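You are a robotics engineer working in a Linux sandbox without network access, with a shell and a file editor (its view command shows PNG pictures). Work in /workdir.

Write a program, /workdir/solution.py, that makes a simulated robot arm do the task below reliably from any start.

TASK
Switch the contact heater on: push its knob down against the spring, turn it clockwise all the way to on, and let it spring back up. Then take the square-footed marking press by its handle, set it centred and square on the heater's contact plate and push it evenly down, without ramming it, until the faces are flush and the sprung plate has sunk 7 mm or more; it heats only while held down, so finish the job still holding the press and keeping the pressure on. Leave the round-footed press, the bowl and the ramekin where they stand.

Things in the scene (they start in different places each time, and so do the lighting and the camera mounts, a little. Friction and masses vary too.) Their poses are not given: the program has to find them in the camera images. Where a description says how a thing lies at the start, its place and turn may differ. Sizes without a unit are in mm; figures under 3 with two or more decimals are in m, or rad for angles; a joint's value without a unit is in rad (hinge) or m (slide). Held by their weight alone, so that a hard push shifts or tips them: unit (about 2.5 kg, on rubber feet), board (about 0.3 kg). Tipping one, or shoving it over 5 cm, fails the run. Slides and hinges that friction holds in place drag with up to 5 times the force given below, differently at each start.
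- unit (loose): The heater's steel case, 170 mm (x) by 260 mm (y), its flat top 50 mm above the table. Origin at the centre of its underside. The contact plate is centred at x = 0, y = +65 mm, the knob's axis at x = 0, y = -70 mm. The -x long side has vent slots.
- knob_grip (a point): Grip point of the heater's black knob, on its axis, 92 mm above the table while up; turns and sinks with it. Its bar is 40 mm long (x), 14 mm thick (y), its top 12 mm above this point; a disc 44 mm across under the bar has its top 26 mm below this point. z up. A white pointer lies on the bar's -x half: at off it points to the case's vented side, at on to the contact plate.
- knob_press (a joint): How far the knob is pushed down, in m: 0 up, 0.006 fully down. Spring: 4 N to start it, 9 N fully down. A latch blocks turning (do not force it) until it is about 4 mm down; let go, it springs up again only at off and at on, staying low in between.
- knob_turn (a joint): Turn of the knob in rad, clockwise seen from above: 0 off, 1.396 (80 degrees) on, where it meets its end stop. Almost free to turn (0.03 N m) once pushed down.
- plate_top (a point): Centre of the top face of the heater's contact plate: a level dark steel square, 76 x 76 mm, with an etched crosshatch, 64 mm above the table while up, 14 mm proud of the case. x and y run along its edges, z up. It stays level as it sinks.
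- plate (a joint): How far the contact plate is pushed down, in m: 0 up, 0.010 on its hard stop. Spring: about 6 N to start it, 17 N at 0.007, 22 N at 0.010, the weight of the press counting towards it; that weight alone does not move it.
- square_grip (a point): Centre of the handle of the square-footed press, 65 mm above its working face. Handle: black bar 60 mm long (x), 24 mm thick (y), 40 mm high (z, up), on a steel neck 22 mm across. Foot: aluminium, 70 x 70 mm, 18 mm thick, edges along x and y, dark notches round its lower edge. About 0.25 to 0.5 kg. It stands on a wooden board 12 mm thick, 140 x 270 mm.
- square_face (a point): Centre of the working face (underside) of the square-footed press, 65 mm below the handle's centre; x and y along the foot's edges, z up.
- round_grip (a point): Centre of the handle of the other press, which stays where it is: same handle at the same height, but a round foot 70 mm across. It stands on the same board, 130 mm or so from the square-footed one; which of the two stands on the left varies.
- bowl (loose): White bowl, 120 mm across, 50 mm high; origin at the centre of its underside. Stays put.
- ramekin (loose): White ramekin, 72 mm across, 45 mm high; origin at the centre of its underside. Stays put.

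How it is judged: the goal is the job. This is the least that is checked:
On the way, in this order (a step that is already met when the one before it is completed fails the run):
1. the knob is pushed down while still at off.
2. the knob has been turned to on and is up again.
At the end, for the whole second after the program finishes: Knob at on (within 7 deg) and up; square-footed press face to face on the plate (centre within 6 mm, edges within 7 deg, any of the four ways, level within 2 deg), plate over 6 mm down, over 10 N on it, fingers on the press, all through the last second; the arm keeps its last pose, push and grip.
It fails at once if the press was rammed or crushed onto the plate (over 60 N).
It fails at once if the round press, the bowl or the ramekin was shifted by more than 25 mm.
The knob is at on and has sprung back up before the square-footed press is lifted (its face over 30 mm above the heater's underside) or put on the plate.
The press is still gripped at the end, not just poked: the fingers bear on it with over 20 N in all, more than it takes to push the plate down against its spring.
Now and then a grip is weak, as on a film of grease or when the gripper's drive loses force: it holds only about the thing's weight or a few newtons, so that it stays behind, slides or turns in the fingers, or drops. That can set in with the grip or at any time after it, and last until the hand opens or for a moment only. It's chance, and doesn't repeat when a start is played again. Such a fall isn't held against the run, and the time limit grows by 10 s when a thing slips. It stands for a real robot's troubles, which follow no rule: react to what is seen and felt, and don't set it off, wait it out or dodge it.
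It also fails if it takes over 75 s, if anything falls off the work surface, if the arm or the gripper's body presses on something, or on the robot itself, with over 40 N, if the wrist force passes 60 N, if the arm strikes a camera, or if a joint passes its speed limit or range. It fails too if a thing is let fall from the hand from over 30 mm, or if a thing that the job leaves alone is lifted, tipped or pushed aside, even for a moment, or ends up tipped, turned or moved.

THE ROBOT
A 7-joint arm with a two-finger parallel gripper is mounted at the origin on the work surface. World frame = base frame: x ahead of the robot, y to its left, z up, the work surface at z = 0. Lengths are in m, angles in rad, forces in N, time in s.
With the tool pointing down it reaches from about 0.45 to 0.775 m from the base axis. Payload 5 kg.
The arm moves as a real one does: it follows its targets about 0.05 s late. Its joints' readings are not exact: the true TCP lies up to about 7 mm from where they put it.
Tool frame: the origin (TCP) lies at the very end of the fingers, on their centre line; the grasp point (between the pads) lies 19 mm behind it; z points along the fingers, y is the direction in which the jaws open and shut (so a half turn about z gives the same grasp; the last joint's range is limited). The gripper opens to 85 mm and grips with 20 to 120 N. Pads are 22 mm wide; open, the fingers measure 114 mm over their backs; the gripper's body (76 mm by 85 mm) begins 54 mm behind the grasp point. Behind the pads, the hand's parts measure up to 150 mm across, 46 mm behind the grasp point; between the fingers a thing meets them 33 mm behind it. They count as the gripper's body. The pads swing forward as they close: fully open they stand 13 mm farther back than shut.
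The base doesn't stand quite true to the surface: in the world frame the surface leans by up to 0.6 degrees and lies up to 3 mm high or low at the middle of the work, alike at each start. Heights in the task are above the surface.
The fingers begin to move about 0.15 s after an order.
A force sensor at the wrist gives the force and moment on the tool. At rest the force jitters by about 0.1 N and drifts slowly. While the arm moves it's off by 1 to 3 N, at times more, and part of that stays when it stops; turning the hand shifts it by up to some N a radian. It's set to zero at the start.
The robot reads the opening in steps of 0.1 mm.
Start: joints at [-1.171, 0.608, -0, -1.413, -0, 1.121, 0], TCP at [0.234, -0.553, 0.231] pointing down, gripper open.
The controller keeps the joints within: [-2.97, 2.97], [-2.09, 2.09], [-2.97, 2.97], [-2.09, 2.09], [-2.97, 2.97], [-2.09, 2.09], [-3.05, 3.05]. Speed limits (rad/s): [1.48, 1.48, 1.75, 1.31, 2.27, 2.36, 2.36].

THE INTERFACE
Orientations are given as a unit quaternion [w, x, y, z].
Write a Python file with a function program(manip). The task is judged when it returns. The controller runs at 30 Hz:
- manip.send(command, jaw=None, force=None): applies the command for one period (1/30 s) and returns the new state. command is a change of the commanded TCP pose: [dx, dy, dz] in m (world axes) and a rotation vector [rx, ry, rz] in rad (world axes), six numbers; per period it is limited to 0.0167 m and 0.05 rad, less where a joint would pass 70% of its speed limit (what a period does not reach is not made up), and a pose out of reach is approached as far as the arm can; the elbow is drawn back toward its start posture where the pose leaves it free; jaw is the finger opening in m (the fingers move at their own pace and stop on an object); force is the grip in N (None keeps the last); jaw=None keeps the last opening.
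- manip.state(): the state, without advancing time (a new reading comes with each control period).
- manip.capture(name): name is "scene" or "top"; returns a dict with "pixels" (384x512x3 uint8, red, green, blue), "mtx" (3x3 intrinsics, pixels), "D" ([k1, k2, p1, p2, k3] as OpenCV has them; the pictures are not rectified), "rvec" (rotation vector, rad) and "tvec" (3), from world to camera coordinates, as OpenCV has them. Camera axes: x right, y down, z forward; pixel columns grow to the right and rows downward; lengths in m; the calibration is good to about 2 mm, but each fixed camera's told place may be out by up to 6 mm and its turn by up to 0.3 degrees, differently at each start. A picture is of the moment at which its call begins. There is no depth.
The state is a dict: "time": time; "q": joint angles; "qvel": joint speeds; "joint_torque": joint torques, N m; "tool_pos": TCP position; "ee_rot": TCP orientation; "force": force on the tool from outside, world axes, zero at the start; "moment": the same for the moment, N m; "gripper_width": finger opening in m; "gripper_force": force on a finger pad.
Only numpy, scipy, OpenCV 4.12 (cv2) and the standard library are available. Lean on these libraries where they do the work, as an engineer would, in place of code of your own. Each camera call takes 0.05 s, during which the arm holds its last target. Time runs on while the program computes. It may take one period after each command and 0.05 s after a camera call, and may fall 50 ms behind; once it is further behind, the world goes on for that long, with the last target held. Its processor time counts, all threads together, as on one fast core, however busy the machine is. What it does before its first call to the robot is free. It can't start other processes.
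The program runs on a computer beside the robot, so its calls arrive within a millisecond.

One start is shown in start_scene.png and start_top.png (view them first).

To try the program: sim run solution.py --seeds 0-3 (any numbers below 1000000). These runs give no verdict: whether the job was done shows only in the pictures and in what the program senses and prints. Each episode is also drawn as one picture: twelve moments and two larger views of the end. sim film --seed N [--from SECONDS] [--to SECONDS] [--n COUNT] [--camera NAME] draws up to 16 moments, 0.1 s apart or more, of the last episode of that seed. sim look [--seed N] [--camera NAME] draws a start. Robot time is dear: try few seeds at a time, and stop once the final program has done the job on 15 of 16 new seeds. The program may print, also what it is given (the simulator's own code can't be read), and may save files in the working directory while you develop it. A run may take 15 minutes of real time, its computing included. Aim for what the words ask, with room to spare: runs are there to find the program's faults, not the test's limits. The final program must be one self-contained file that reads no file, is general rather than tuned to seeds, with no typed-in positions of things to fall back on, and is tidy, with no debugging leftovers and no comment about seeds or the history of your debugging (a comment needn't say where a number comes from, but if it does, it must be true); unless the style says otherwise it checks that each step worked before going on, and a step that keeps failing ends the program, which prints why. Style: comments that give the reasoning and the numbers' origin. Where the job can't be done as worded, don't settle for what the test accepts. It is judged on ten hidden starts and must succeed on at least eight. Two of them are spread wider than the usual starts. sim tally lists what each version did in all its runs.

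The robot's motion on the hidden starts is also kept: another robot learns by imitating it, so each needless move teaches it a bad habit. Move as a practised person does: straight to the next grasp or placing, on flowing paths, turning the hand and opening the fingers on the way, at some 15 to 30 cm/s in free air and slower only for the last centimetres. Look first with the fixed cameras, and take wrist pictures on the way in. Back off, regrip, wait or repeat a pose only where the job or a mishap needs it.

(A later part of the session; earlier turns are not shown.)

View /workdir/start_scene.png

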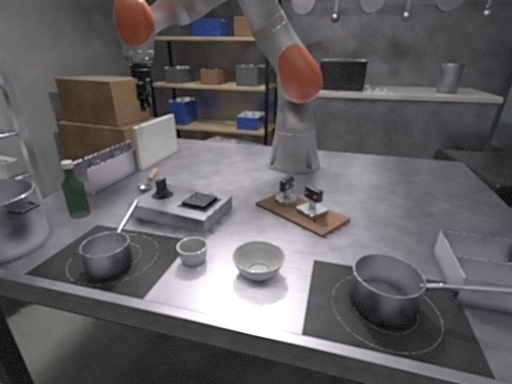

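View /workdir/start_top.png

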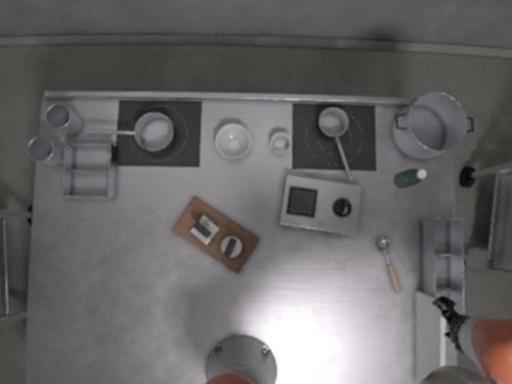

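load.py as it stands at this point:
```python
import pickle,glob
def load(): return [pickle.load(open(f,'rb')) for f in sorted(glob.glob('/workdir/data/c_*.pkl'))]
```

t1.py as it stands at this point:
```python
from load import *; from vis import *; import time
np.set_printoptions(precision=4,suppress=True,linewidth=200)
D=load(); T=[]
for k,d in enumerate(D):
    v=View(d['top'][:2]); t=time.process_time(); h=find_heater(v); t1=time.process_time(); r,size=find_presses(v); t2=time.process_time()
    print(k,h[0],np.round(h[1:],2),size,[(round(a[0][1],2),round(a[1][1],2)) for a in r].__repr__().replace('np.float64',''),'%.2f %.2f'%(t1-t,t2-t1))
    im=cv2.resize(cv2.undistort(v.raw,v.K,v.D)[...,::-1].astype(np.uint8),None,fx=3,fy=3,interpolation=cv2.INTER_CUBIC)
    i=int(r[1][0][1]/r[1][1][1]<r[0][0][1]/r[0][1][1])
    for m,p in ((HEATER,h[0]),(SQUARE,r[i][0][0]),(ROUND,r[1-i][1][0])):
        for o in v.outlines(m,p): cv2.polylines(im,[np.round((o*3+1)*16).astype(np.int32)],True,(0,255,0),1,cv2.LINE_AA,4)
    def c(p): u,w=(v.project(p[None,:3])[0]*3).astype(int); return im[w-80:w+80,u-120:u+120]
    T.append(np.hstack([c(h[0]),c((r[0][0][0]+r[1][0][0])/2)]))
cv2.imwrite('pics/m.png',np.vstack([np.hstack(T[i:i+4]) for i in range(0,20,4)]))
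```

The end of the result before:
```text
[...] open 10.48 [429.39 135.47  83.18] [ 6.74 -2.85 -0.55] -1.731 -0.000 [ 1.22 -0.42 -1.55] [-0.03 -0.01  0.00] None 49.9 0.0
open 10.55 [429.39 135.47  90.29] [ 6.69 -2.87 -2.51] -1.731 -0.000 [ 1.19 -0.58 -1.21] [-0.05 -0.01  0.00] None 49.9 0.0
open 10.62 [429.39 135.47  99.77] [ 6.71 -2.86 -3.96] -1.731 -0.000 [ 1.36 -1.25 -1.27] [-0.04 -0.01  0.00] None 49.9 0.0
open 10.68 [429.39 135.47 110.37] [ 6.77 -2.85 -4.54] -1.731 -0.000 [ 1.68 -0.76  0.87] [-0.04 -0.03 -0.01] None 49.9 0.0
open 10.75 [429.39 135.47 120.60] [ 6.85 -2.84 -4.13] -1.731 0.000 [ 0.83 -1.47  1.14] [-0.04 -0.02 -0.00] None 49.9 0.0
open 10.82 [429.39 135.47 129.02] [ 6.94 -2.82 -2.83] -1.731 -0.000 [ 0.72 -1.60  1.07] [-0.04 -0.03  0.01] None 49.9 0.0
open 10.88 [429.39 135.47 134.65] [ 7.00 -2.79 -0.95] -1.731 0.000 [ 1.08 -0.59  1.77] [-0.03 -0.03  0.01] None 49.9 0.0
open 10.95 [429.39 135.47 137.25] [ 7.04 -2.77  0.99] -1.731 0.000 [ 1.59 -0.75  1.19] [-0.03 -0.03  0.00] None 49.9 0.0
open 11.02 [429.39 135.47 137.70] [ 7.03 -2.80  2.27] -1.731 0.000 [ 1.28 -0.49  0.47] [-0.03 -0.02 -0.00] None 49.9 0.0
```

```bash
cd /workdir; cat > solution.py <<'E'
"""Switch the contact heater on, then hold the square-footed press down on its plate."""
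import cv2
import numpy as np
from scipy.optimize import least_squares
from scipy.spatial.transform import Rotation
from scipy.special import expit

cv2.setNumThreads(1)  # the time of all threads is added up, so more would gain nothing

DT = 1 / 30


class Failure(Exception):
    """The job cannot go on."""


class Mishap(Exception):
    """A step went wrong in a way that another try may mend."""


def rot2(angle):
    return np.array([[np.cos(angle), -np.sin(angle)], [np.sin(angle), np.cos(angle)]])


def nearest_turn(angle, near, period):
    return angle + period * np.round((near - angle) / period)


def box(sx, sy, at=(0, 0)):
    return np.array([[1, 1], [-1, 1], [-1, -1], [1, -1]]) * (sx / 2, sy / 2) + at


def disc(diameter, at=(0, 0)):
    angles = np.arange(16) * np.pi / 8
    return np.c_[np.cos(angles), np.sin(angles)] * diameter / 2 * 1.013 + at


PLATE_AT, KNOB_AT = np.array([0, 0.065]), np.array([0, -0.070])
CASE_TOP, PLATE_TOP, BOARD_TOP = 0.050, 0.064, 0.012
KNOB_TOP, KNOB_GRIP, KNOB_BAR, KNOB_STROKE, KNOB_ON = 0.104, 0.092, 0.014, 0.006, 1.396
HANDLE_MID, HANDLE_BAR, PRESS_HEIGHT = 0.065, 0.024, 0.085
PAD_BACK = 0.019

PLATE = [(box(0.092, 0.092, PLATE_AT), CASE_TOP, CASE_TOP),
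         (box(0.076, 0.076, PLATE_AT), CASE_TOP, PLATE_TOP)]
HEATER = PLATE + [(disc(0.060, KNOB_AT), CASE_TOP, 0.052),
                  (disc(0.044, KNOB_AT), 0.052, 0.066),
                  (box(0.040, KNOB_BAR, KNOB_AT), 0.066, KNOB_TOP)]
STEM = [(disc(0.022), 0.018, 0.045), (box(0.060, HANDLE_BAR), 0.045, PRESS_HEIGHT)]
SQUARE_PRESS = [(box(0.070, 0.070), 0, 0.018)] + STEM
ROUND_PRESS = [(disc(0.070), 0, 0.018)] + STEM

STEP = 0.004
CORNER, SHAPE = np.array([0.25, -0.65]), (165, 325)
BLUR = 0.45


def hull(points):
    return points[cv2.convexHull(points.astype(np.float32), returnPoints=False)[:, 0]]


def outside(polygon, points):
    edges = np.roll(polygon, -1, 0) - polygon
    normals = np.c_[edges[:, 1], -edges[:, 0]] / (np.hypot(*edges.T)[:, None] + 1e-12)
    return (normals @ points.T - (normals * polygon).sum(1)[:, None]).max(0)


class View:
    def __init__(self, shot):
        rgb = shot["pixels"].astype(np.float32) + 5
        self.image = np.dstack([np.log(rgb.mean(2)), 4 * np.log(rgb[..., 0] / rgb[..., 2])])
        self.K, self.D, self.t = shot["mtx"], shot["D"], np.ravel(shot["tvec"])
        self.R = Rotation.from_rotvec(np.ravel(shot["rvec"])).as_matrix()
        self.eye = -self.R.T @ self.t

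    def plan(self, z):
        to_ray = np.c_[self.R[:, :2] * STEP, self.R @ np.r_[CORNER, z] + self.t]
        maps = cv2.initUndistortRectifyMap(self.K, self.D, np.linalg.inv(to_ray), np.eye(3),
                                           SHAPE, cv2.CV_32FC1)
        return cv2.remap(self.image, *maps, cv2.INTER_LINEAR, borderMode=cv2.BORDER_REPLICATE)

    def project(self, points):
        rays = (points @ self.R.T + self.t) @ self.K.T
        return rays[:, :2] / rays[:, 2:]

    def outlines(self, model, pose):
        found = []
        for ring, bottom, top in model:
            xy = ring @ rot2(pose[3]).T + pose[:2]
            low, high = (self.project(np.c_[xy, np.full(len(xy), pose[2] + z)]) for z in (bottom, top))
            if top > bottom:
                found.append(hull(np.r_[low, high]))
            found.append(hull(high))
        return found

    def patch(self, model, pose, margin):
        outlines = self.outlines(model, pose)
        corners = np.concatenate(outlines)
        rays = np.c_[corners, np.ones(len(corners))] @ np.linalg.inv(self.K).T
        raw = cv2.projectPoints(rays, np.zeros(3), np.zeros(3), self.K, self.D)[0][:, 0]
        low = np.maximum(raw.min(0) - margin - 1, 0).astype(int)
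        high = np.minimum(raw.max(0) + margin + 2, self.image.shape[1::-1]).astype(int)
        uv = np.mgrid[low[0]:high[0], low[1]:high[1]].reshape(2, -1).T
        points = cv2.undistortPoints(uv[:, None].astype(float), self.K, self.D, P=self.K)[:, 0]
        near = np.min([outside(o, points) for o in outlines], axis=0) < margin
        return points[near], self.image[uv[near, 1], uv[near, 0]]

    def misfit(self, model, pose, patch):
        points, values = patch
        free, layers = np.ones(len(points)), []
        for outline in self.outlines(model, pose)[::-1]:
            cover = expit(-outside(outline, points) / BLUR)
            layers.append(free * cover)
            free = free * (1 - cover)
        slope = (points - points.mean(0)).T / 20
        A = np.array(layers + [free, free * slope[0], free * slope[1]])
        values = values - values.mean(0)
        colours = np.linalg.solve(A @ A.T + 0.05 * np.eye(len(A)), A @ values)
        return (A.T @ colours - values).ravel() / np.sqrt(values.var(0).mean())

    def fit(self, model, pose, patch):
        unit = np.array([[0.001, 0, 0, 0], [0, 0.001, 0, 0], [0, 0, 0, 0.02]])
        best = least_squares(lambda v: self.misfit(model, pose + v @ unit, patch), np.zeros(3),
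                             loss="soft_l1", f_scale=0.4, ftol=1e-3, max_nfev=15)
        return pose + best.x @ unit, np.sqrt(np.mean(best.fun ** 2))

    def handle_contrast(self, pose):
        """How much darker the handle's top is than the foot on either side of it."""
        def brightness(y, z):
            xy = np.c_[np.linspace(-0.024, 0.024, 9), np.full(9, y)] @ rot2(pose[3]).T + pose[:2]
            uv = cv2.projectPoints(np.c_[xy, np.full(9, pose[2] + z)], cv2.Rodrigues(self.R)[0],
                                   self.t, self.K, self.D)[0].astype(np.float32)
            return cv2.remap(self.image, uv, None, cv2.INTER_LINEAR)[..., 0].mean()
        return (np.mean([brightness(y, 0.018) for y in (-0.027, 0.027)])
                - np.mean([brightness(y, PRESS_HEIGHT) for y in (-0.006, 0, 0.006)]))


def mean_over(image, polygon):
    reach = int(np.abs(polygon).max() / STEP) + 2
    kernel = np.zeros((2 * reach + 1,) * 2, np.uint8)
    cv2.fillConvexPoly(kernel, np.round((polygon / STEP + reach) * 16).astype(np.int32), 255, cv2.LINE_AA, 4)
    return cv2.filter2D(image, -1, kernel / kernel.sum())


def dark_spots(image, core, ring):
    around = [mean_over(image, disc(0.012, rot2(a)[:, 0] * ring / 2)) for a in np.arange(8) * np.pi / 4]
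    return np.sort(around, axis=0)[1] - mean_over(image, disc(core))


def find_heater(view):
    image = view.plan(0.055)[..., 0]
    plate, knob = dark_spots(image, 0.080, 0.130), dark_spots(image, 0.050, 0.088)
    guesses = []
    for yaw in np.arange(-60, 60) * np.pi / 60:
        moved = cv2.warpAffine(knob, np.c_[np.eye(2), rot2(yaw) @ (PLATE_AT - KNOB_AT) / STEP], SHAPE)
        _, score, _, at = cv2.minMaxLoc(np.minimum(plate, moved) + 0.3 * (plate + moved))
        guesses.append((score, *(CORNER + np.array(at) * STEP - rot2(yaw) @ PLATE_AT), 0, yaw))
    pose = np.array(max(guesses)[1:])
    for margin in (6, 3):
        pose, error = view.fit(HEATER, pose, view.patch(HEATER, pose, margin))
    if error > 0.55:
        raise Failure("the heater is not to be seen")
    return pose


def find_presses(view):
    warmth = cv2.blur(view.plan(0.025)[..., 1], (3, 3))
    warmth -= np.median(warmth)
    wood = (warmth > 0.4 * np.percentile(warmth, 98.5)).astype(np.uint8)
    blobs = cv2.findContours(wood, cv2.RETR_EXTERNAL, cv2.CHAIN_APPROX_SIMPLE)[0]
    board = max((cv2.convexHull(b) for b in blobs), key=cv2.contourArea)
    holes = cv2.fillConvexPoly(np.zeros_like(wood), board, 1) & (1 - wood)
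    depth = cv2.GaussianBlur(cv2.distanceTransform(holes, cv2.DIST_L2, 5), (0, 0), 2)
    fits = []
    for _ in range(2):
        at = cv2.minMaxLoc(depth)[3]
        cv2.circle(depth, at, int(0.06 / STEP), 0, -1)
        turns = [np.r_[CORNER + np.array(at) * STEP, BOARD_TOP, a] for a in np.arange(12) * np.pi / 12]
        patch = view.patch(ROUND_PRESS, turns[0], 6)
        guess = min(turns, key=lambda p: np.sum(view.misfit(SQUARE_PRESS, p, patch) ** 2))
        square, square_error = view.fit(SQUARE_PRESS, guess, patch)
        other, round_error = view.fit(ROUND_PRESS, max(turns, key=view.handle_contrast), patch)
        fits.append((square_error / round_error, square, other))
    (ratio, square, _), (other_ratio, _, other) = sorted(fits, key=lambda f: f[0])
    square = max((square, square + (0, 0, 0, np.pi / 2)), key=view.handle_contrast)
    square, error = view.fit(SQUARE_PRESS, square, view.patch(SQUARE_PRESS, square, 3))
    print('presses', ratio, other_ratio, error, view.handle_contrast(square), view.handle_contrast(square + (0, 0, 0, np.pi / 2)))
    return square, other, CORNER + board[:, 0] * STEP


FAST, SLOW, TURN_RATE = 0.28, 0.10, 1.0
INNER_REACH = 0.43


class Arm:
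    def __init__(self, manip):
        self.manip = manip
        self.state = manip.state()
        axis = Rotation.from_quat(self.state["ee_rot"], scalar_first=True).apply([1, 0, 0])
        self.target = np.r_[self.state["tool_pos"], np.arctan2(axis[1], axis[0])]
        self.zero, self.zero_moment = np.zeros(3), np.zeros(3)

    @property
    def pose(self):
        axis = Rotation.from_quat(self.state["ee_rot"], scalar_first=True).apply([1, 0, 0])
        yaw = nearest_turn(np.arctan2(axis[1], axis[0]), self.target[3], 2 * np.pi)
        return np.r_[self.state["tool_pos"], yaw]

    @property
    def force(self):
        return self.state["force"] - self.zero

    @property
    def moment(self):
        return self.state["moment"] - self.zero_moment

    @property
    def width(self):
        return self.state["gripper_width"]

    def tare(self):
        self.zero, self.zero_moment = self.state["force"].copy(), self.state["moment"].copy()

    def step(self, target=None, jaw=None, force=None):
        target = self.target if target is None else np.array(target, float)
        change = target - self.target
        self.state = self.manip.send([*change[:3], 0, 0, change[3]], jaw, force)
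        self.target = target

    def glide(self, legs, jaw=None, until=None, blend=0.4):
        points, times = [self.target], [0.0]
        for pose, speed in legs:
            change = np.array(pose) - points[-1]
            times.append(times[-1] + max(np.linalg.norm(change[:3]) / speed, abs(change[3]) / TURN_RATE, 1e-3))
            points.append(np.array(pose))
        window = np.hanning(int(blend / DT) + 2)[1:-1]
        ticks = np.arange(2 - len(window), times[-1] / DT + len(window)) * DT
        path = np.array([np.interp(ticks, times, column) for column in np.transpose(points)])
        radius = np.hypot(*path[:2])
        path[:2] *= np.maximum(1, min(INNER_REACH, radius[0], radius[-1]) / radius)
        for target in np.transpose([np.convolve(row, window / window.sum(), "valid") for row in path]):
            self.step(target, jaw)
            if until and until():
                return True
        return False

    def close_on(self, thickness, grip):
        across = rot2(self.target[3])[:, 1]
        jaw = self.width
        for tick in range(60):
            jaw -= 0.036 * DT
            self.step(jaw=max(jaw, 0), force=grip)
            if tick < 3:
                self.tare()
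            push = self.force[:2] @ across
            if abs(push) > 0.8 or self.width < thickness + 0.001:
                break
        gap = max(self.width - thickness, 0) / 2 if abs(push) > 0.8 else 0
        shift = np.r_[across * np.sign(push) * gap, 0, 0]
        start = self.target
        for share in (0.25, 0.5, 0.75, 0.9, 1):
            self.step(start + share * shift, jaw=0)
        for _ in range(20):
            self.step(self.target + np.r_[across * (self.force[:2] @ across) * 3e-5, 0, 0])
            if self.state["gripper_force"] > 0.8 * grip:
                break


def switch_on(arm, heater):
    knob = heater[:2] + rot2(heater[3]) @ KNOB_AT
    off = nearest_turn(heater[3], KNOB_ON / 2, np.pi)
    grip_z = KNOB_GRIP - PAD_BACK + 0.004
    arm.glide([([*knob, KNOB_TOP + 0.03, off], FAST), ([*knob, grip_z, off], SLOW)], jaw=0.052)
    arm.close_on(KNOB_BAR, 30)
    up = arm.target[2]
    for _ in range(60):
        arm.step(arm.target - (0, 0, np.clip((13 - arm.force[2]) * 6e-5, 0, 0.0005), 0))
        if arm.force[2] > 12:
            break
    print('pushed', up - arm.target[2])
    x = np.r_[arm.pose[:2], 0]
    P = np.outer(*[np.r_[rot2(off)[:, 0], 1]] * 2) * 0.008 ** 2 + np.eye(3) * 0.0005 ** 2
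    rate = 0
    drag = 0
    for _ in range(150):
        pose = arm.pose
        H = np.c_[np.eye(2), -rot2(pose[3])[:, 0]]
        P += np.diag([1, 1, 0]) * 0.00004 ** 2
        K = P @ H.T @ np.linalg.inv(H @ P @ H.T + np.eye(2) * 0.00015 ** 2)
        x += K @ (pose[:2] + arm.force[:2] * 5e-5 - H @ x)
        P -= K @ H @ P
        turned = off - arm.target[3]
        rate = min(rate + 1.5 * DT, TURN_RATE, 0.15 + np.sqrt(max(0, 4 * (KNOB_ON - 0.04 - turned))))
        yaw = arm.target[3] - rate * DT
        z = arm.target[2] - np.clip((14 - arm.force[2]) * 6e-6, -0.0002, 0.0002)
        arm.step([*(x[:2] - x[2] * rot2(yaw)[:, 0]), z, yaw])
        if turned < KNOB_ON - 0.1:
            drag += 0.2 * (arm.moment[2] - drag)
        elif arm.moment[2] > drag + 0.15 or turned > KNOB_ON + 0.12:
            break
    print('turned', turned, drag, x, x[:2] - knob)
    arm.glide([(arm.target + (0, 0, KNOB_STROKE - 0.0005, 0.004), 0.03)], blend=0.2)
    print('spring', arm.force)
    arm.step(jaw=0.046)
    while arm.width < KNOB_BAR + 0.004:
        arm.step()
    return np.r_[x[:2] - knob, 0, 0]


def program(manip):
    arm = Arm(manip)
    top = View(manip.capture("top"))
    heater = find_heater(top)
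    press, other, board = find_presses(top)
    offset = switch_on(arm, heater)
    plate = np.r_[heater[:2] + rot2(heater[3]) @ PLATE_AT, PLATE_TOP, heater[3]] + offset
    grasp = press + offset + (0, 0, HANDLE_MID - PAD_BACK, 0)
    grasp[3] = nearest_turn(grasp[3], arm.target[3], np.pi)
    here = arm.target
    arm.glide([([*here[:2], 0.125, here[3]], 0.2), ([*grasp[:2], 0.125, grasp[3]], FAST), (grasp, SLOW)])
    arm.close_on(HANDLE_BAR, 60)
    print('press shift', arm.target - grasp)
    yaw = nearest_turn(plate[3] + np.pi / 2, grasp[3], np.pi)
    hold = HANDLE_MID - PAD_BACK
    here = arm.target
    arm.glide([([*here[:2], 0.115 + hold, here[3]], 0.2), ([*plate[:2], 0.115 + hold, yaw], FAST),
               ([*plate[:2], PLATE_TOP + hold + 0.012, yaw], SLOW)])
    manip.capture("scene")
    arm.step()
    arm.tare()
    for _ in range(120):
        arm.step(arm.target - (0, 0, np.clip((22 - arm.force[2]) * 4e-5, 0, 0.0006), 0))
        if arm.force[2] > 20:
            break
    for _ in range(15):
        arm.step()
E
cat > dev.py <<'E'
import sys,pickle,time,traceback; sys.path.insert(0,'/workdir')
import numpy as np, solution as S
class Spy:
    def __init__(s,m): s.m=m; s.L=[]; s.C=[]; s.c=None
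    def state(s): return s.m.state()
    def send(s,c,jaw=None,force=None):
        st=s.m.send(c,jaw,force); f=sys._getframe(1); arm=f.f_locals.get('self'); s.arm=arm
        s.L.append((f.f_back.f_code.co_name,np.array(c),jaw,st)); return st
    def capture(s,n):
        c=s.m.capture(n); s.C.append((n,s.m.state(),c)); return c
def program(m,Spy=Spy):
    s=Spy(m)
    try: S.program(s)
    except Exception: print(traceback.format_exc())
    n=len(s.L); print('T',m.state()['time'])
    s.capture('scene'); a=s.arm; a.manip=m
    a.glide([(a.target+(0,0,0.010,0),0.03)])
    for _ in range(12): a.step(jaw=0.06)
    t=a.target+(0,0,0.09,0); u=t.copy(); u[:2]=S.rot2(-0.7 if t[1]>0 else 0.7)@t[:2]*0.5/np.hypot(*t[:2])
    a.glide([(t,0.2),(u,0.35)]); s.capture('top'); s.capture('scene')
    h=S.find_heater(S.View(s.C[0][2]))
    key='%d_%d'%(h[0]*1e3,h[1]*1e3); print('key',key)
    pickle.dump((s.L,s.C),open('/workdir/data/run_%s.pkl'%key,'wb'))
E
cat > show.py <<'E'
import pickle,numpy as np,sys
from scipy.spatial.transform import Rotation as Ro
np.set_printoptions(precision=2,suppress=True,linewidth=200,floatmode='fixed')
L,C=pickle.load(open('data/run_%s.pkl'%sys.argv[1],'rb'))
a,b,k=(float(sys.argv[2]),float(sys.argv[3]),int(sys.argv[4])) if len(sys.argv)>2 else (0,99,2)
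for i,(t,c,j,s) in enumerate(L):
    R=Ro.from_quat(s['ee_rot'],scalar_first=True).as_matrix(); y=np.arctan2(R[1,0],R[0,0])
    if a<=s['time']<=b and i%(k*3 if t=='glide' and k>1 else k)==0: print(t[:6],'%.2f'%s['time'],s['tool_pos']*1e3,'%.3f'%y,s['force'],s['moment'],'%.1f %.1f'%(s['gripper_width']*1e3,s['gripper_force']))
E
cat > t1.py <<'E'
from load import *; from solution import *; import time
np.set_printoptions(precision=4,suppress=True,linewidth=200)
D=load(); T=[]
for k,d in enumerate(D):
    v=View(d['top'][0]); t=time.process_time(); h=find_heater(v); sq,ro,b=find_presses(v); t2=time.process_time()
    im=cv2.resize(cv2.undistort(d['top'][0]['pixels'],v.K,v.D)[...,::-1],None,fx=3,fy=3,interpolation=cv2.INTER_CUBIC)
    for m,p in ((HEATER,h),(SQUARE_PRESS[::2],sq)):
        for o in v.outlines(m,p)[1::2]: cv2.polylines(im,[np.round((o*3+1)*16).astype(np.int32)],True,(0,255,0),1,cv2.LINE_AA,4)
    def c(p): u,w=(v.project(p[None,:3])[0]*3).astype(int); return im[w-80:w+80,u-120:u+120]
    T.append(c((sq+ro)/2))
cv2.imwrite('pics/m.png',np.vstack([np.hstack(T[i:i+5]) for i in range(0,20,5)]))
E
OMP_NUM_THREADS=1 python3 t1.py; sim run dev.py --seeds 0
```

View /workdir/pics/m.png

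```text
presses 0.6394187749422479 1.6774177206482421 0.33560362117713854 0.61600924 0.15226603
presses 0.7223979430956045 1.4897741212846844 0.32181913371755033 0.9400537 0.25883913
presses 0.755020260242095 1.2967896344397936 0.39048087461073383 0.7291026 0.1948657
presses 0.6650025950719058 1.4025408162160444 0.31507540100616777 0.8665848 0.19504023
presses 0.7811202834909442 1.2414314038908218 0.44092276970263056 0.7983103 0.13426733
presses 0.6348993263361872 1.523576597969472 0.298470987605656 0.9557996 0.06534624
presses 0.6571512671448458 1.4409481247731992 0.34808850422370435 0.69924164 0.14098263
presses 0.6310096844129973 1.6274557966046725 0.33981954267736203 0.55282736 0.21199083
presses 0.6988037661058351 1.521335268919519 0.32110775475723924 0.8250716 0.1691451
presses 0.7880129391732439 1.364497772930327 0.5208010584845536 0.52715397 0.21477556
presses 0.5408514209746208 1.4959214452111809 0.2650205269355118 0.6886711 0.12073088
presses 0.5315522093733439 1.4200018466802937 0.27190409950432914 0.9572766 0.09184027
presses 0.655175745654996 1.1567345246073306 0.39436580679020544 0.6468215 0.10660648
presses 0.548278116527694 1.4689386610083996 0.29485809481255604 0.9263954 0.1857605
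presses 0.7613114294141843 1.221797685030043 0.37597609565431916 0.65888166 0.11875248
presses 0.8153959353345726 1.4631992047423519 0.3948820006544329 0.7220235 0.2623787
presses 0.5852922081658047 1.4797416713112708 0.3008905578979289 0.64803076 0.13156796
presses 0.5949327302714349 1.458544619179181 0.3432044940116738 0.66962004 0.20360565
presses 0.7181733055847451 1.3749999328599327 0.3669430810360629 0.5209937 0.14061356
presses 0.5107337353968362 1.4378915563918409 0.5192628476856014 0.36791182 0.32631493
seed 0: ran (21.36 s, 0.28 s of it while the program computed)
  peaks (forces smoothed over 0.04 s; joint_speed as a share of its limit): {'wrist_N': 23.43, 'joint_speed': 0.56}
  printed:
    presses 0.7223979430956045 1.4897741212846844 0.32181913371755033 0.9400537 0.25883913
    pushed 0.006677799420483896
    turned 1.420555037678702 0.11455508555205239 [ 0.43790478  0.14823055 -0.0097402 ] [-0.01136245 -0.00459634]
    spring [ 2.19626197 -0.05672616  4.16028203]
    press shift [-8.20445208e-05  1.53363630e-03  0.00000000e+00  0.00000000e+00]
    T 16.8583
    key 469_219
seed 0 drawn, picture: /workdir/pics/film_22_0.png
1 run
```

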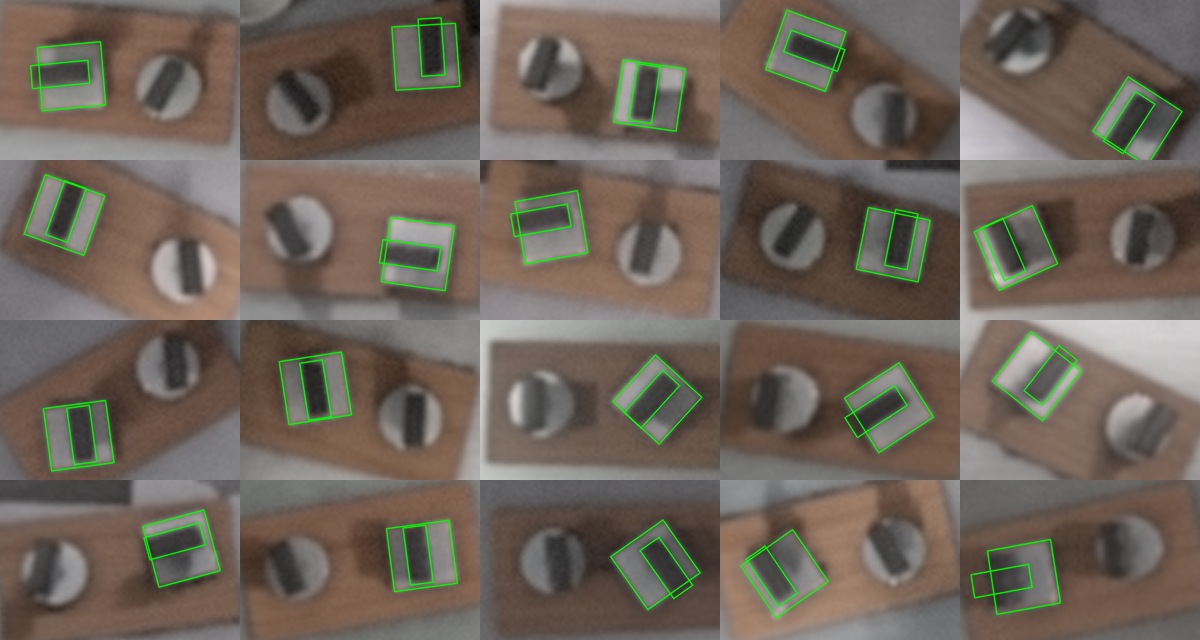

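```bash
cd /workdir; python3 show.py 469_219 3.5 17 2; cat > t4.py <<'E'
from load import *; from solution import *; import solution, builtins
solution.print=lambda *a:None
D=load(); T=[]
for k,d in enumerate(D):
    v=View(d['top'][0]); w=View(d['scene'][0]); sq,ro,b=find_presses(v)
    r=[]
    for view in (v,w):
        pa=view.patch(SQUARE_PRESS,sq,4 if view is v else 7)
        r+=[view.fit(SQUARE_PRESS,sq+(0,0,0,a),pa)[1] for a in (0,np.pi/2)]
    print(k,np.round(r,2))
    if k in (9,15,18,19):
      row=[]
      for n,view in (('top',v),('scene',w)):
        im=cv2.resize(cv2.undistort(d[n][0]['pixels'],view.K,view.D)[...,::-1],None,fx=6,fy=6,interpolation=cv2.INTER_CUBIC)
        u,x=(view.project(sq[None,:3]+(0,0,.04))[0]*6).astype(int); row.append(im[x-150:x+150,u-150:u+150])
      T.append(np.vstack(row))
cv2.imwrite('pics/m.png',np.hstack(T))
E
python3 t4.py
```

View /workdir/pics/m.png

View /workdir/pics/film_22_0.png

```text
glide 3.67 [449.20 152.82  81.37] -0.288 [-2.55 -0.53 -1.14] [-0.03  0.09  0.02] 52.0 0.0
close_ 3.88 [449.20 152.82  76.93] -0.288 [-1.87 -0.50 -0.06] [-0.04  0.07  0.01] 52.0 0.0
close_ 3.94 [449.24 152.84  76.97] -0.288 [-2.01 -0.35 -0.14] [-0.04  0.08  0.01] 52.0 0.0
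close_ 4.01 [449.26 152.83  76.99] -0.288 [-1.89 -0.31  0.01] [-0.03  0.07  0.01] 51.1 0.0
close_ 4.08 [449.26 152.83  77.00] -0.288 [-2.02 -0.41  0.10] [-0.03  0.08  0.02] 48.8 0.0
close_ 4.14 [449.27 152.83  77.00] -0.288 [-2.11 -0.53 -0.05] [-0.04  0.08  0.02] 46.4 0.0
close_ 4.21 [449.26 152.83  77.00] -0.288 [-1.99 -0.45 -0.06] [-0.03  0.08  0.02] 43.9 0.0
close_ 4.28 [449.27 152.83  77.00] -0.288 [-1.90 -0.36  0.07] [-0.02  0.08  0.01] 41.6 0.0
close_ 4.34 [449.26 152.83  77.00] -0.288 [-1.94 -0.41 -0.05] [-0.04  0.08  0.01] 39.1 0.0
close_ 4.41 [449.26 152.83  77.00] -0.288 [-1.86 -0.33  0.00] [-0.04  0.08  0.01] 36.8 0.0
close_ 4.47 [449.27 152.82  77.00] -0.288 [-1.90 -0.24 -0.13] [-0.04  0.07  0.01] 34.5 0.0
close_ 4.54 [449.26 152.83  77.00] -0.288 [-2.02 -0.41 -0.03] [-0.03  0.08  0.01] 32.0 0.0
close_ 4.61 [449.26 152.83  77.00] -0.288 [-2.05 -0.36  0.04] [-0.04  0.07  0.01] 29.6 0.0
close_ 4.67 [449.12 152.38  77.00] -0.288 [-2.86 -7.13  3.07] [-1.77  0.27 -0.02] 27.3 4.1
close_ 4.74 [448.36 149.82  76.99] -0.288 [-1.59 -0.22  0.12] [-0.01  0.06 -0.00] 24.8 0.0
close_ 4.81 [447.50 146.90  76.99] -0.288 [-2.30 -1.60 -0.33] [-0.08  0.10  0.02] 21.8 0.0
close_ 4.88 [447.19 145.75  77.01] -0.288 [-2.57 -4.86  2.95] [-0.85  0.16 -0.11] 13.3 36.6
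switch 4.94 [447.21 145.68  76.68] -0.288 [-2.49 -2.07  3.90] [-0.56  0.30 -0.10] 13.3 36.4
switch 5.01 [447.20 145.68  75.71] -0.288 [-2.47 -2.63  4.19] [-0.61  0.28 -0.10] 13.3 36.5
switch 5.08 [447.19 145.68  74.70] -0.288 [-2.61 -2.95  4.88] [-0.63  0.30 -0.11] 13.3 36.6
switch 5.14 [447.20 145.68  73.74] -0.288 [-3.31 -3.03  5.32] [-0.66  0.33 -0.11] 13.3 36.7
switch 5.21 [447.20 145.68  72.84] -0.288 [-3.12 -3.24  6.68] [-0.67  0.37 -0.11] 13.3 36.8
switch 5.28 [447.19 145.67  72.06] -0.288 [-3.25 -3.20  7.42] [-0.66  0.41 -0.11] 13.3 36.9
switch 5.34 [447.20 145.68  71.40] -0.288 [-3.27 -3.01  8.03] [-0.70  0.42 -0.10] 13.3 37.0
switch 5.41 [447.24 145.68  70.83] -0.288 [-4.21 -3.77 19.05] [-0.91  0.66 -0.10] 13.3 38.6
switch 5.47 [447.32 145.55  70.71] -0.290 [-5.96 -1.70 24.64] [-0.32  1.10 -0.07] 13.3 39.4
switch 5.54 [447.28 145.52  70.82] -0.297 [-5.14 -1.66 19.03] [-0.37  0.91  0.10] 13.3 38.5
switch 5.61 [447.23 145.44  70.86] -0.311 [-4.79 -2.31 17.07] [-0.62  0.83  0.13] 13.3 38.2
switch 5.67 [447.16 145.27  70.88] -0.332 [-4.14 -2.85 16.40] [-0.69  0.78  0.13] 13.3 38.1
switch 5.74 [447.07 144.98  70.89] -0.359 [-4.00 -2.39 15.85] [-0.52  0.76  0.13] 13.3 38.0
switch 5.81 [446.94 144.65  70.90] -0.394 [-3.97 -1.29 14.52] [-0.38  0.72  0.13] 13.3 37.9
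switch 5.88 [446.77 144.28  70.91] -0.434 [-3.72 -1.77 14.61] [-0.39  0.71  0.12] 13.3 37.8
switch 5.94 [446.57 143.85  70.91] -0.482 [-3.30 -1.18 14.29] [-0.38  0.70  0.13] 13.3 37.8
switch 6.01 [446.32 143.38  70.92] -0.536 [-3.71 -0.34 14.30] [-0.35  0.71  0.12] 13.3 37.8
switch 6.08 [446.00 142.88  70.92] -0.597 [-3.74 -0.36 14.06] [-0.41  0.71  0.13] 13.3 37.8
switch 6.14 [445.62 142.36  70.92] -0.663 [-4.03 -1.00 14.18] [-0.45  0.69  0.13] 13.3 37.8
switch 6.21 [445.19 141.85  70.93] -0.729 [-3.82 -1.63 14.12] [-0.45  0.68  0.13] 13.3 37.8
switch 6.28 [444.74 141.37  70.93] -0.796 [-3.86 -0.82 13.68] [-0.40  0.66  0.12] 13.3 37.8
switch 6.34 [444.26 140.92  70.93] -0.863 [-3.24 -0.94 14.08] [-0.40  0.64  0.12] 13.3 37.8
switch 6.41 [443.75 140.51  70.93] -0.929 [-3.01 -0.85 13.86] [-0.42  0.67  0.11] 13.3 37.9
switch 6.47 [443.22 140.13  70.93] -0.996 [-3.33 -0.64 14.40] [-0.44  0.71  0.12] 13.3 37.9
switch 6.54 [442.66 139.80  70.93] -1.063 [-3.35 -1.54 14.36] [-0.44  0.72  0.13] 13.3 37.9
switch 6.61 [442.07 139.49  70.94] -1.129 [-2.81 -0.81 14.13] [-0.42  0.70  0.12] 13.3 37.9
switch 6.67 [441.47 139.23  70.94] -1.196 [-2.27 -0.73 14.65] [-0.41  0.73  0.13] 13.3 37.9
switch 6.74 [440.86 139.01  70.95] -1.263 [-2.59 -0.98 14.70] [-0.44  0.77  0.12] 13.3 38.0
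switch 6.81 [440.24 138.83  70.95] -1.329 [-2.23 -1.47 14.27] [-0.45  0.80  0.12] 13.3 37.9
switch 6.88 [439.60 138.69  70.96] -1.396 [-1.95 -0.79 15.29] [-0.41  0.81  0.12] 13.3 37.9
switch 6.94 [438.93 138.59  70.96] -1.463 [-2.35 -0.68 14.76] [-0.42  0.86  0.13] 13.3 37.9
switch 7.01 [438.30 138.55  70.97] -1.526 [-2.35 -1.33 14.56] [-0.47  0.85  0.12] 13.3 37.9
switch 7.08 [437.77 138.53  70.98] -1.578 [-2.00 -0.93 14.53] [-0.43  0.84  0.12] 13.3 37.9
switch 7.14 [437.37 138.54  70.99] -1.619 [-1.93 -0.53 14.73] [-0.43  0.82  0.12] 13.3 37.9
switch 7.21 [437.12 138.57  70.99] -1.645 [-1.67 -1.03 13.91] [-0.49  0.78  0.12] 13.3 37.9
switch 7.28 [437.01 138.58  70.99] -1.657 [-1.33 -1.19 13.37] [-0.48  0.79  0.11] 13.3 37.9
switch 7.34 [436.93 138.58  70.99] -1.667 [-1.13 -1.33 13.65] [-0.42  0.80  0.11] 13.3 37.9
switch 7.41 [436.83 138.59  70.99] -1.677 [-1.95 -0.99 14.24] [-0.42  0.87  0.12] 13.3 37.9
switch 7.47 [436.74 138.60  70.99] -1.687 [-1.47 -1.01 13.75] [-0.43  0.81  0.11] 13.3 38.0
switch 7.54 [436.64 138.61  70.98] -1.697 [-1.16 -0.90 13.76] [-0.48  0.80  0.15] 13.3 37.9
switch 7.61 [436.57 138.60  70.98] -1.707 [-1.17 -1.22 13.47] [-0.50  0.77  0.31] 13.3 37.9
glide 7.67 [436.51 138.55  71.04] -1.713 [-0.72 -1.05 10.79] [-0.47  0.65  0.41] 13.3 37.7
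glide 7.88 [436.49 138.61  74.92] -1.710 [0.48 0.07 5.44] [-0.34  0.43  0.33] 13.3 36.7
switch 8.01 [436.50 138.62  76.36] -1.709 [ 0.46 -0.40  3.90] [-0.35  0.37  0.30] 13.3 36.5
switch 8.07 [436.50 138.61  76.36] -1.709 [ 0.86 -0.04  3.72] [-0.30  0.33  0.31] 13.3 36.5
switch 8.14 [436.55 138.59  76.35] -1.709 [4.95 1.37 1.55] [ 0.14 -0.62  0.04] 14.7 1.1
glide 8.28 [436.47 138.64  76.59] -1.710 [ 1.06 -0.30 -0.78] [-0.02 -0.02 -0.00] 34.2 0.0
glide 8.47 [436.34 138.49  92.47] -1.710 [ 0.01 -0.52 -1.11] [-0.02 -0.01 -0.00] 46.0 0.0
glide 8.68 [444.54 128.21 121.15] -1.760 [0.04 1.16 1.23] [0.09 0.04 0.02] 46.0 0.0
glide 8.88 [472.60  90.23 125.09] -1.941 [ 0.66 -0.67 -1.40] [-0.03 -0.01  0.00] 46.0 0.0
glide 9.07 [503.80  48.15 125.01] -2.141 [ 1.06 -1.82  0.68] [-0.05 -0.04  0.01] 46.0 0.0
glide 9.28 [535.00   6.16 125.01] -2.341 [ 1.77 -1.60  0.54] [-0.06 -0.04  0.00] 46.0 0.0
glide 9.47 [566.22 -35.82 125.01] -2.541 [ 1.59 -2.69  0.92] [-0.07 -0.05  0.00] 46.0 0.0
glide 9.68 [597.43 -77.80 125.01] -2.741 [ 2.64 -3.27  1.31] [-0.10 -0.05  0.01] 46.0 0.0
glide 9.88 [ 628.53 -119.64  124.95] -2.940 [ 1.02 -2.93  0.56] [-0.14 -0.06  0.00] 46.0 0.0
glide 10.07 [ 649.70 -148.40  118.51] -3.075 [ 2.59 -4.10  0.69] [-0.21 -0.12  0.01] 46.0 0.0
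glide 10.28 [ 651.62 -150.81   99.73] -3.088 [ 0.70 -3.78  0.13] [-0.13 -0.04  0.02] 46.0 0.0
glide 10.47 [ 651.61 -150.74   79.74] -3.088 [ 1.87 -2.96  0.38] [-0.11 -0.03  0.03] 46.0 0.0
glide 10.68 [ 651.50 -150.71   62.16] -3.088 [ 1.59 -3.50 -0.15] [-0.13 -0.04  0.03] 46.0 0.0
close_ 10.88 [ 651.55 -150.73   57.91] -3.088 [ 1.26 -3.11  0.31] [-0.11 -0.03  0.02] 46.0 0.0
close_ 10.94 [ 651.59 -150.74   57.97] -3.088 [ 1.34 -3.16  0.31] [-0.11 -0.04  0.02] 46.0 0.0
close_ 11.01 [ 651.60 -150.74   57.99] -3.088 [ 1.30 -3.05  0.22] [-0.12 -0.03  0.02] 45.1 0.0
close_ 11.07 [ 651.61 -150.74   58.00] -3.088 [ 1.16 -3.01  0.13] [-0.11 -0.03  0.01] 42.8 0.0
close_ 11.14 [ 651.60 -150.74   58.00] -3.088 [ 1.10 -3.17  0.23] [-0.12 -0.04  0.02] 40.4 0.0
close_ 11.21 [ 651.60 -150.74   58.00] -3.088 [ 1.25 -3.03  0.15] [-0.12 -0.03  0.02] 38.0 0.0
close_ 11.28 [ 651.61 -150.74   58.00] -3.088 [ 1.11 -3.06  0.06] [-0.12 -0.03  0.02] 35.6 0.0
close_ 11.34 [ 651.60 -150.74   58.00] -3.088 [ 1.23 -2.99  0.08] [-0.11 -0.03  0.02] 33.1 0.0
close_ 11.41 [ 651.60 -150.74   58.00] -3.088 [ 1.28 -3.22  0.20] [-0.12 -0.03  0.02] 30.8 0.0
close_ 11.47 [ 651.61 -150.69   58.01] -3.088 [ 1.41 -3.39  0.11] [-0.14 -0.03  0.02] 28.5 0.0
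close_ 11.54 [ 651.61 -150.64   58.01] -3.088 [ 1.54 -4.20  0.14] [-0.19 -0.06  0.02] 26.0 0.0
close_ 11.61 [ 651.57 -150.09   58.02] -3.088 [-1.52 -5.78 13.89] [-0.22  0.50  0.06] 23.8 17.9
close_ 11.68 [ 651.68 -149.54   58.21] -3.088 [ 1.36 -4.57  3.81] [-0.24 -0.02  0.02] 23.4 58.7
glide 11.88 [ 651.27 -149.13   59.96] -3.088 [ 0.97 -3.57 -5.74] [-0.12 -0.00  0.03] 23.4 58.8
glide 12.07 [ 651.23 -149.12   85.97] -3.088 [ 1.82 -2.76 -4.48] [-0.11 -0.01  0.02] 23.4 58.8
glide 12.28 [ 651.40 -149.13  126.07] -3.088 [ 1.15 -2.33 -3.45] [-0.14 -0.01  0.01] 23.4 58.9
glide 12.47 [ 646.56 -137.25  156.72] -3.053 [ 1.93 -5.65 -0.31] [-0.38 -0.13  0.02] 23.4 58.9
glide 12.68 [627.43 -90.69 160.93] -2.920 [ 0.97 -3.47 -3.67] [-0.09 -0.01  0.01] 23.4 58.9
glide 12.88 [606.10 -38.76 160.88] -2.770 [ 1.11 -2.42 -3.27] [-0.10 -0.02  0.02] 23.4 58.9
glide 13.07 [584.83  13.04 160.88] -2.621 [ 2.89 -2.00 -3.22] [-0.09 -0.03  0.02] 23.4 58.9
glide 13.28 [563.56  64.83 160.89] -2.472 [ 1.05 -1.19 -4.74] [-0.10 -0.03  0.01] 23.4 58.9
glide 13.47 [542.30 116.62 160.89] -2.323 [ 0.69 -0.97 -2.43] [-0.09 -0.02  0.00] 23.4 58.9
glide 13.68 [521.03 168.41 160.90] -2.173 [ 2.15 -1.21 -2.79] [-0.08 -0.02  0.00] 23.4 58.9
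glide 13.88 [499.76 220.19 160.90] -2.024 [ 0.43 -0.75 -3.79] [-0.06 -0.03  0.01] 23.4 58.9
glide 14.07 [480.90 266.31 158.65] -1.892 [ 0.32  3.05 -0.77] [0.20 0.09 0.01] 23.4 58.9
glide 14.28 [476.10 277.88 143.13] -1.859 [ 1.04 -0.78 -3.22] [-0.04 -0.00 -0.01] 23.4 58.9
glide 14.47 [476.08 277.56 125.76] -1.859 [ 1.17 -0.66 -4.32] [-0.06  0.00 -0.00] 23.4 58.9
progra 14.72 [476.14 277.61 121.85] -1.859 [ 1.06 -0.80 -3.39] [-0.06 -0.01 -0.01] 23.4 58.9
progra 14.79 [476.21 277.63 121.45] -1.859 [ 1.21 -0.71 -2.77] [-0.05 -0.01 -0.00] 23.4 58.9
progra 14.86 [476.19 277.62 120.28] -1.859 [ 0.85 -0.90 -3.48] [-0.06 -0.00 -0.00] 23.4 58.9
progra 14.93 [476.17 277.61 119.05] -1.859 [ 1.30 -1.03 -3.56] [-0.05 -0.01  0.00] 23.4 58.9
progra 14.99 [476.17 277.61 117.84] -1.859 [ 1.02 -0.62 -3.25] [-0.06 -0.02 -0.00] 23.4 58.9
progra 15.06 [476.17 277.61 116.64] -1.859 [ 0.96 -0.48 -2.93] [-0.05 -0.01 -0.01] 23.4 58.9
progra 15.12 [476.17 277.61 115.44] -1.859 [ 0.73 -0.51 -3.02] [-0.06 -0.00 -0.00] 23.4 58.9
progra 15.19 [476.16 277.61 114.24] -1.859 [ 1.30 -0.50 -2.89] [-0.05 -0.02 -0.01] 23.4 58.9
progra 15.26 [476.17 277.61 113.04] -1.859 [ 0.97 -0.78 -3.22] [-0.06 -0.01 -0.00] 23.4 58.9
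progra 15.32 [476.17 277.61 111.86] -1.859 [ 0.72 -1.44  3.10] [0.02 0.19 0.03] 23.4 59.7
progra 15.39 [476.26 277.67 110.81] -1.859 [ 0.53 -2.02  4.88] [-0.00  0.32  0.05] 23.4 59.9
progra 15.46 [476.29 277.68 109.72] -1.859 [ 0.47 -1.53  6.51] [0.01 0.38 0.04] 23.4 60.1
progra 15.53 [476.32 277.69 108.74] -1.859 [-0.01 -2.14  7.59] [0.00 0.44 0.04] 23.4 60.3
progra 15.59 [476.35 277.71 107.88] -1.859 [ 0.26 -2.48  9.12] [0.00 0.48 0.05] 23.4 60.4
progra 15.66 [476.37 277.72 107.11] -1.859 [ 0.75 -2.39  9.88] [0.02 0.52 0.06] 23.4 60.6
progra 15.72 [476.39 277.72 106.43] -1.859 [ 0.59 -2.21 11.40] [0.02 0.57 0.07] 23.4 60.7
progra 15.79 [476.40 277.74 105.83] -1.859 [ 0.49 -2.12 12.01] [0.02 0.61 0.07] 23.4 60.8
progra 15.86 [476.42 277.74 105.30] -1.859 [ 0.01 -2.29 12.83] [0.02 0.65 0.07] 23.4 60.9
progra 15.93 [476.43 277.75 104.84] -1.859 [-0.02 -2.16 13.36] [0.04 0.68 0.08] 23.4 61.0
progra 15.99 [476.44 277.76 104.43] -1.859 [-0.32 -2.28 14.41] [0.03 0.71 0.08] 23.4 61.1
progra 16.06 [476.45 277.76 104.08] -1.859 [ 0.04 -2.47 14.84] [0.03 0.72 0.08] 23.4 61.2
progra 16.12 [476.46 277.77 103.78] -1.859 [-0.10 -2.34 15.13] [0.02 0.75 0.08] 23.4 61.2
progra 16.19 [476.47 277.77 103.52] -1.859 [-0.01 -2.40 15.59] [0.03 0.76 0.07] 23.4 61.3
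progra 16.26 [476.47 277.78 103.28] -1.859 [-0.23 -2.45 16.12] [0.03 0.78 0.08] 23.4 61.3
progra 16.32 [476.48 277.78 103.07] -1.859 [-0.43 -2.55 16.60] [0.02 0.79 0.07] 23.4 61.4
progra 16.39 [476.49 277.78 102.91] -1.859 [-0.55 -2.65 16.68] [0.03 0.80 0.08] 23.4 61.4
progra 16.46 [476.49 277.79 102.88] -1.859 [-0.43 -2.63 16.75] [0.02 0.81 0.06] 23.4 61.4
progra 16.52 [476.49 277.79 102.88] -1.859 [-0.52 -2.42 16.82] [0.03 0.81 0.07] 23.4 61.4
progra 16.59 [476.49 277.79 102.89] -1.859 [-0.51 -2.62 16.64] [0.03 0.81 0.07] 23.4 61.4
progra 16.66 [476.48 277.79 102.89] -1.859 [-0.46 -2.55 16.77] [0.03 0.81 0.07] 23.4 61.4
progra 16.73 [476.49 277.79 102.89] -1.859 [-0.45 -2.46 16.66] [0.03 0.80 0.07] 23.4 61.4
progra 16.79 [476.49 277.79 102.89] -1.859 [-0.53 -2.62 16.51] [0.03 0.80 0.06] 23.4 61.4
progra 16.86 [476.49 277.79 102.89] -1.859 [-0.44 -2.54 16.71] [0.03 0.81 0.07] 23.4 61.4
0 [0.31 0.34 0.46 0.5 ]
1 [0.31 0.41 0.75 0.76]
2 [0.38 0.48 0.42 0.4 ]
3 [0.31 0.4  0.47 0.48]
4 [0.44 0.51 0.44 0.44]
5 [0.31 0.47 0.49 0.54]
6 [0.34 0.42 0.39 0.43]
7 [0.31 0.38 0.51 0.63]
8 [0.34 0.44 0.46 0.54]
9 [0.49 0.54 0.45 0.43]
10 [0.26 0.38 0.46 0.41]
11 [0.26 0.41 0.51 0.57]
12 [0.38 0.47 0.49 0.49]
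13 [0.28 0.37 0.43 0.46]
14 [0.4  0.57 0.47 0.48]
15 [0.39 0.46 0.48 0.51]
16 [0.28 0.36 0.46 0.43]
17 [0.33 0.44 0.5  0.47]
18 [0.34 0.44 0.49 0.59]
19 [0.49 0.3  0.44 0.45]
```

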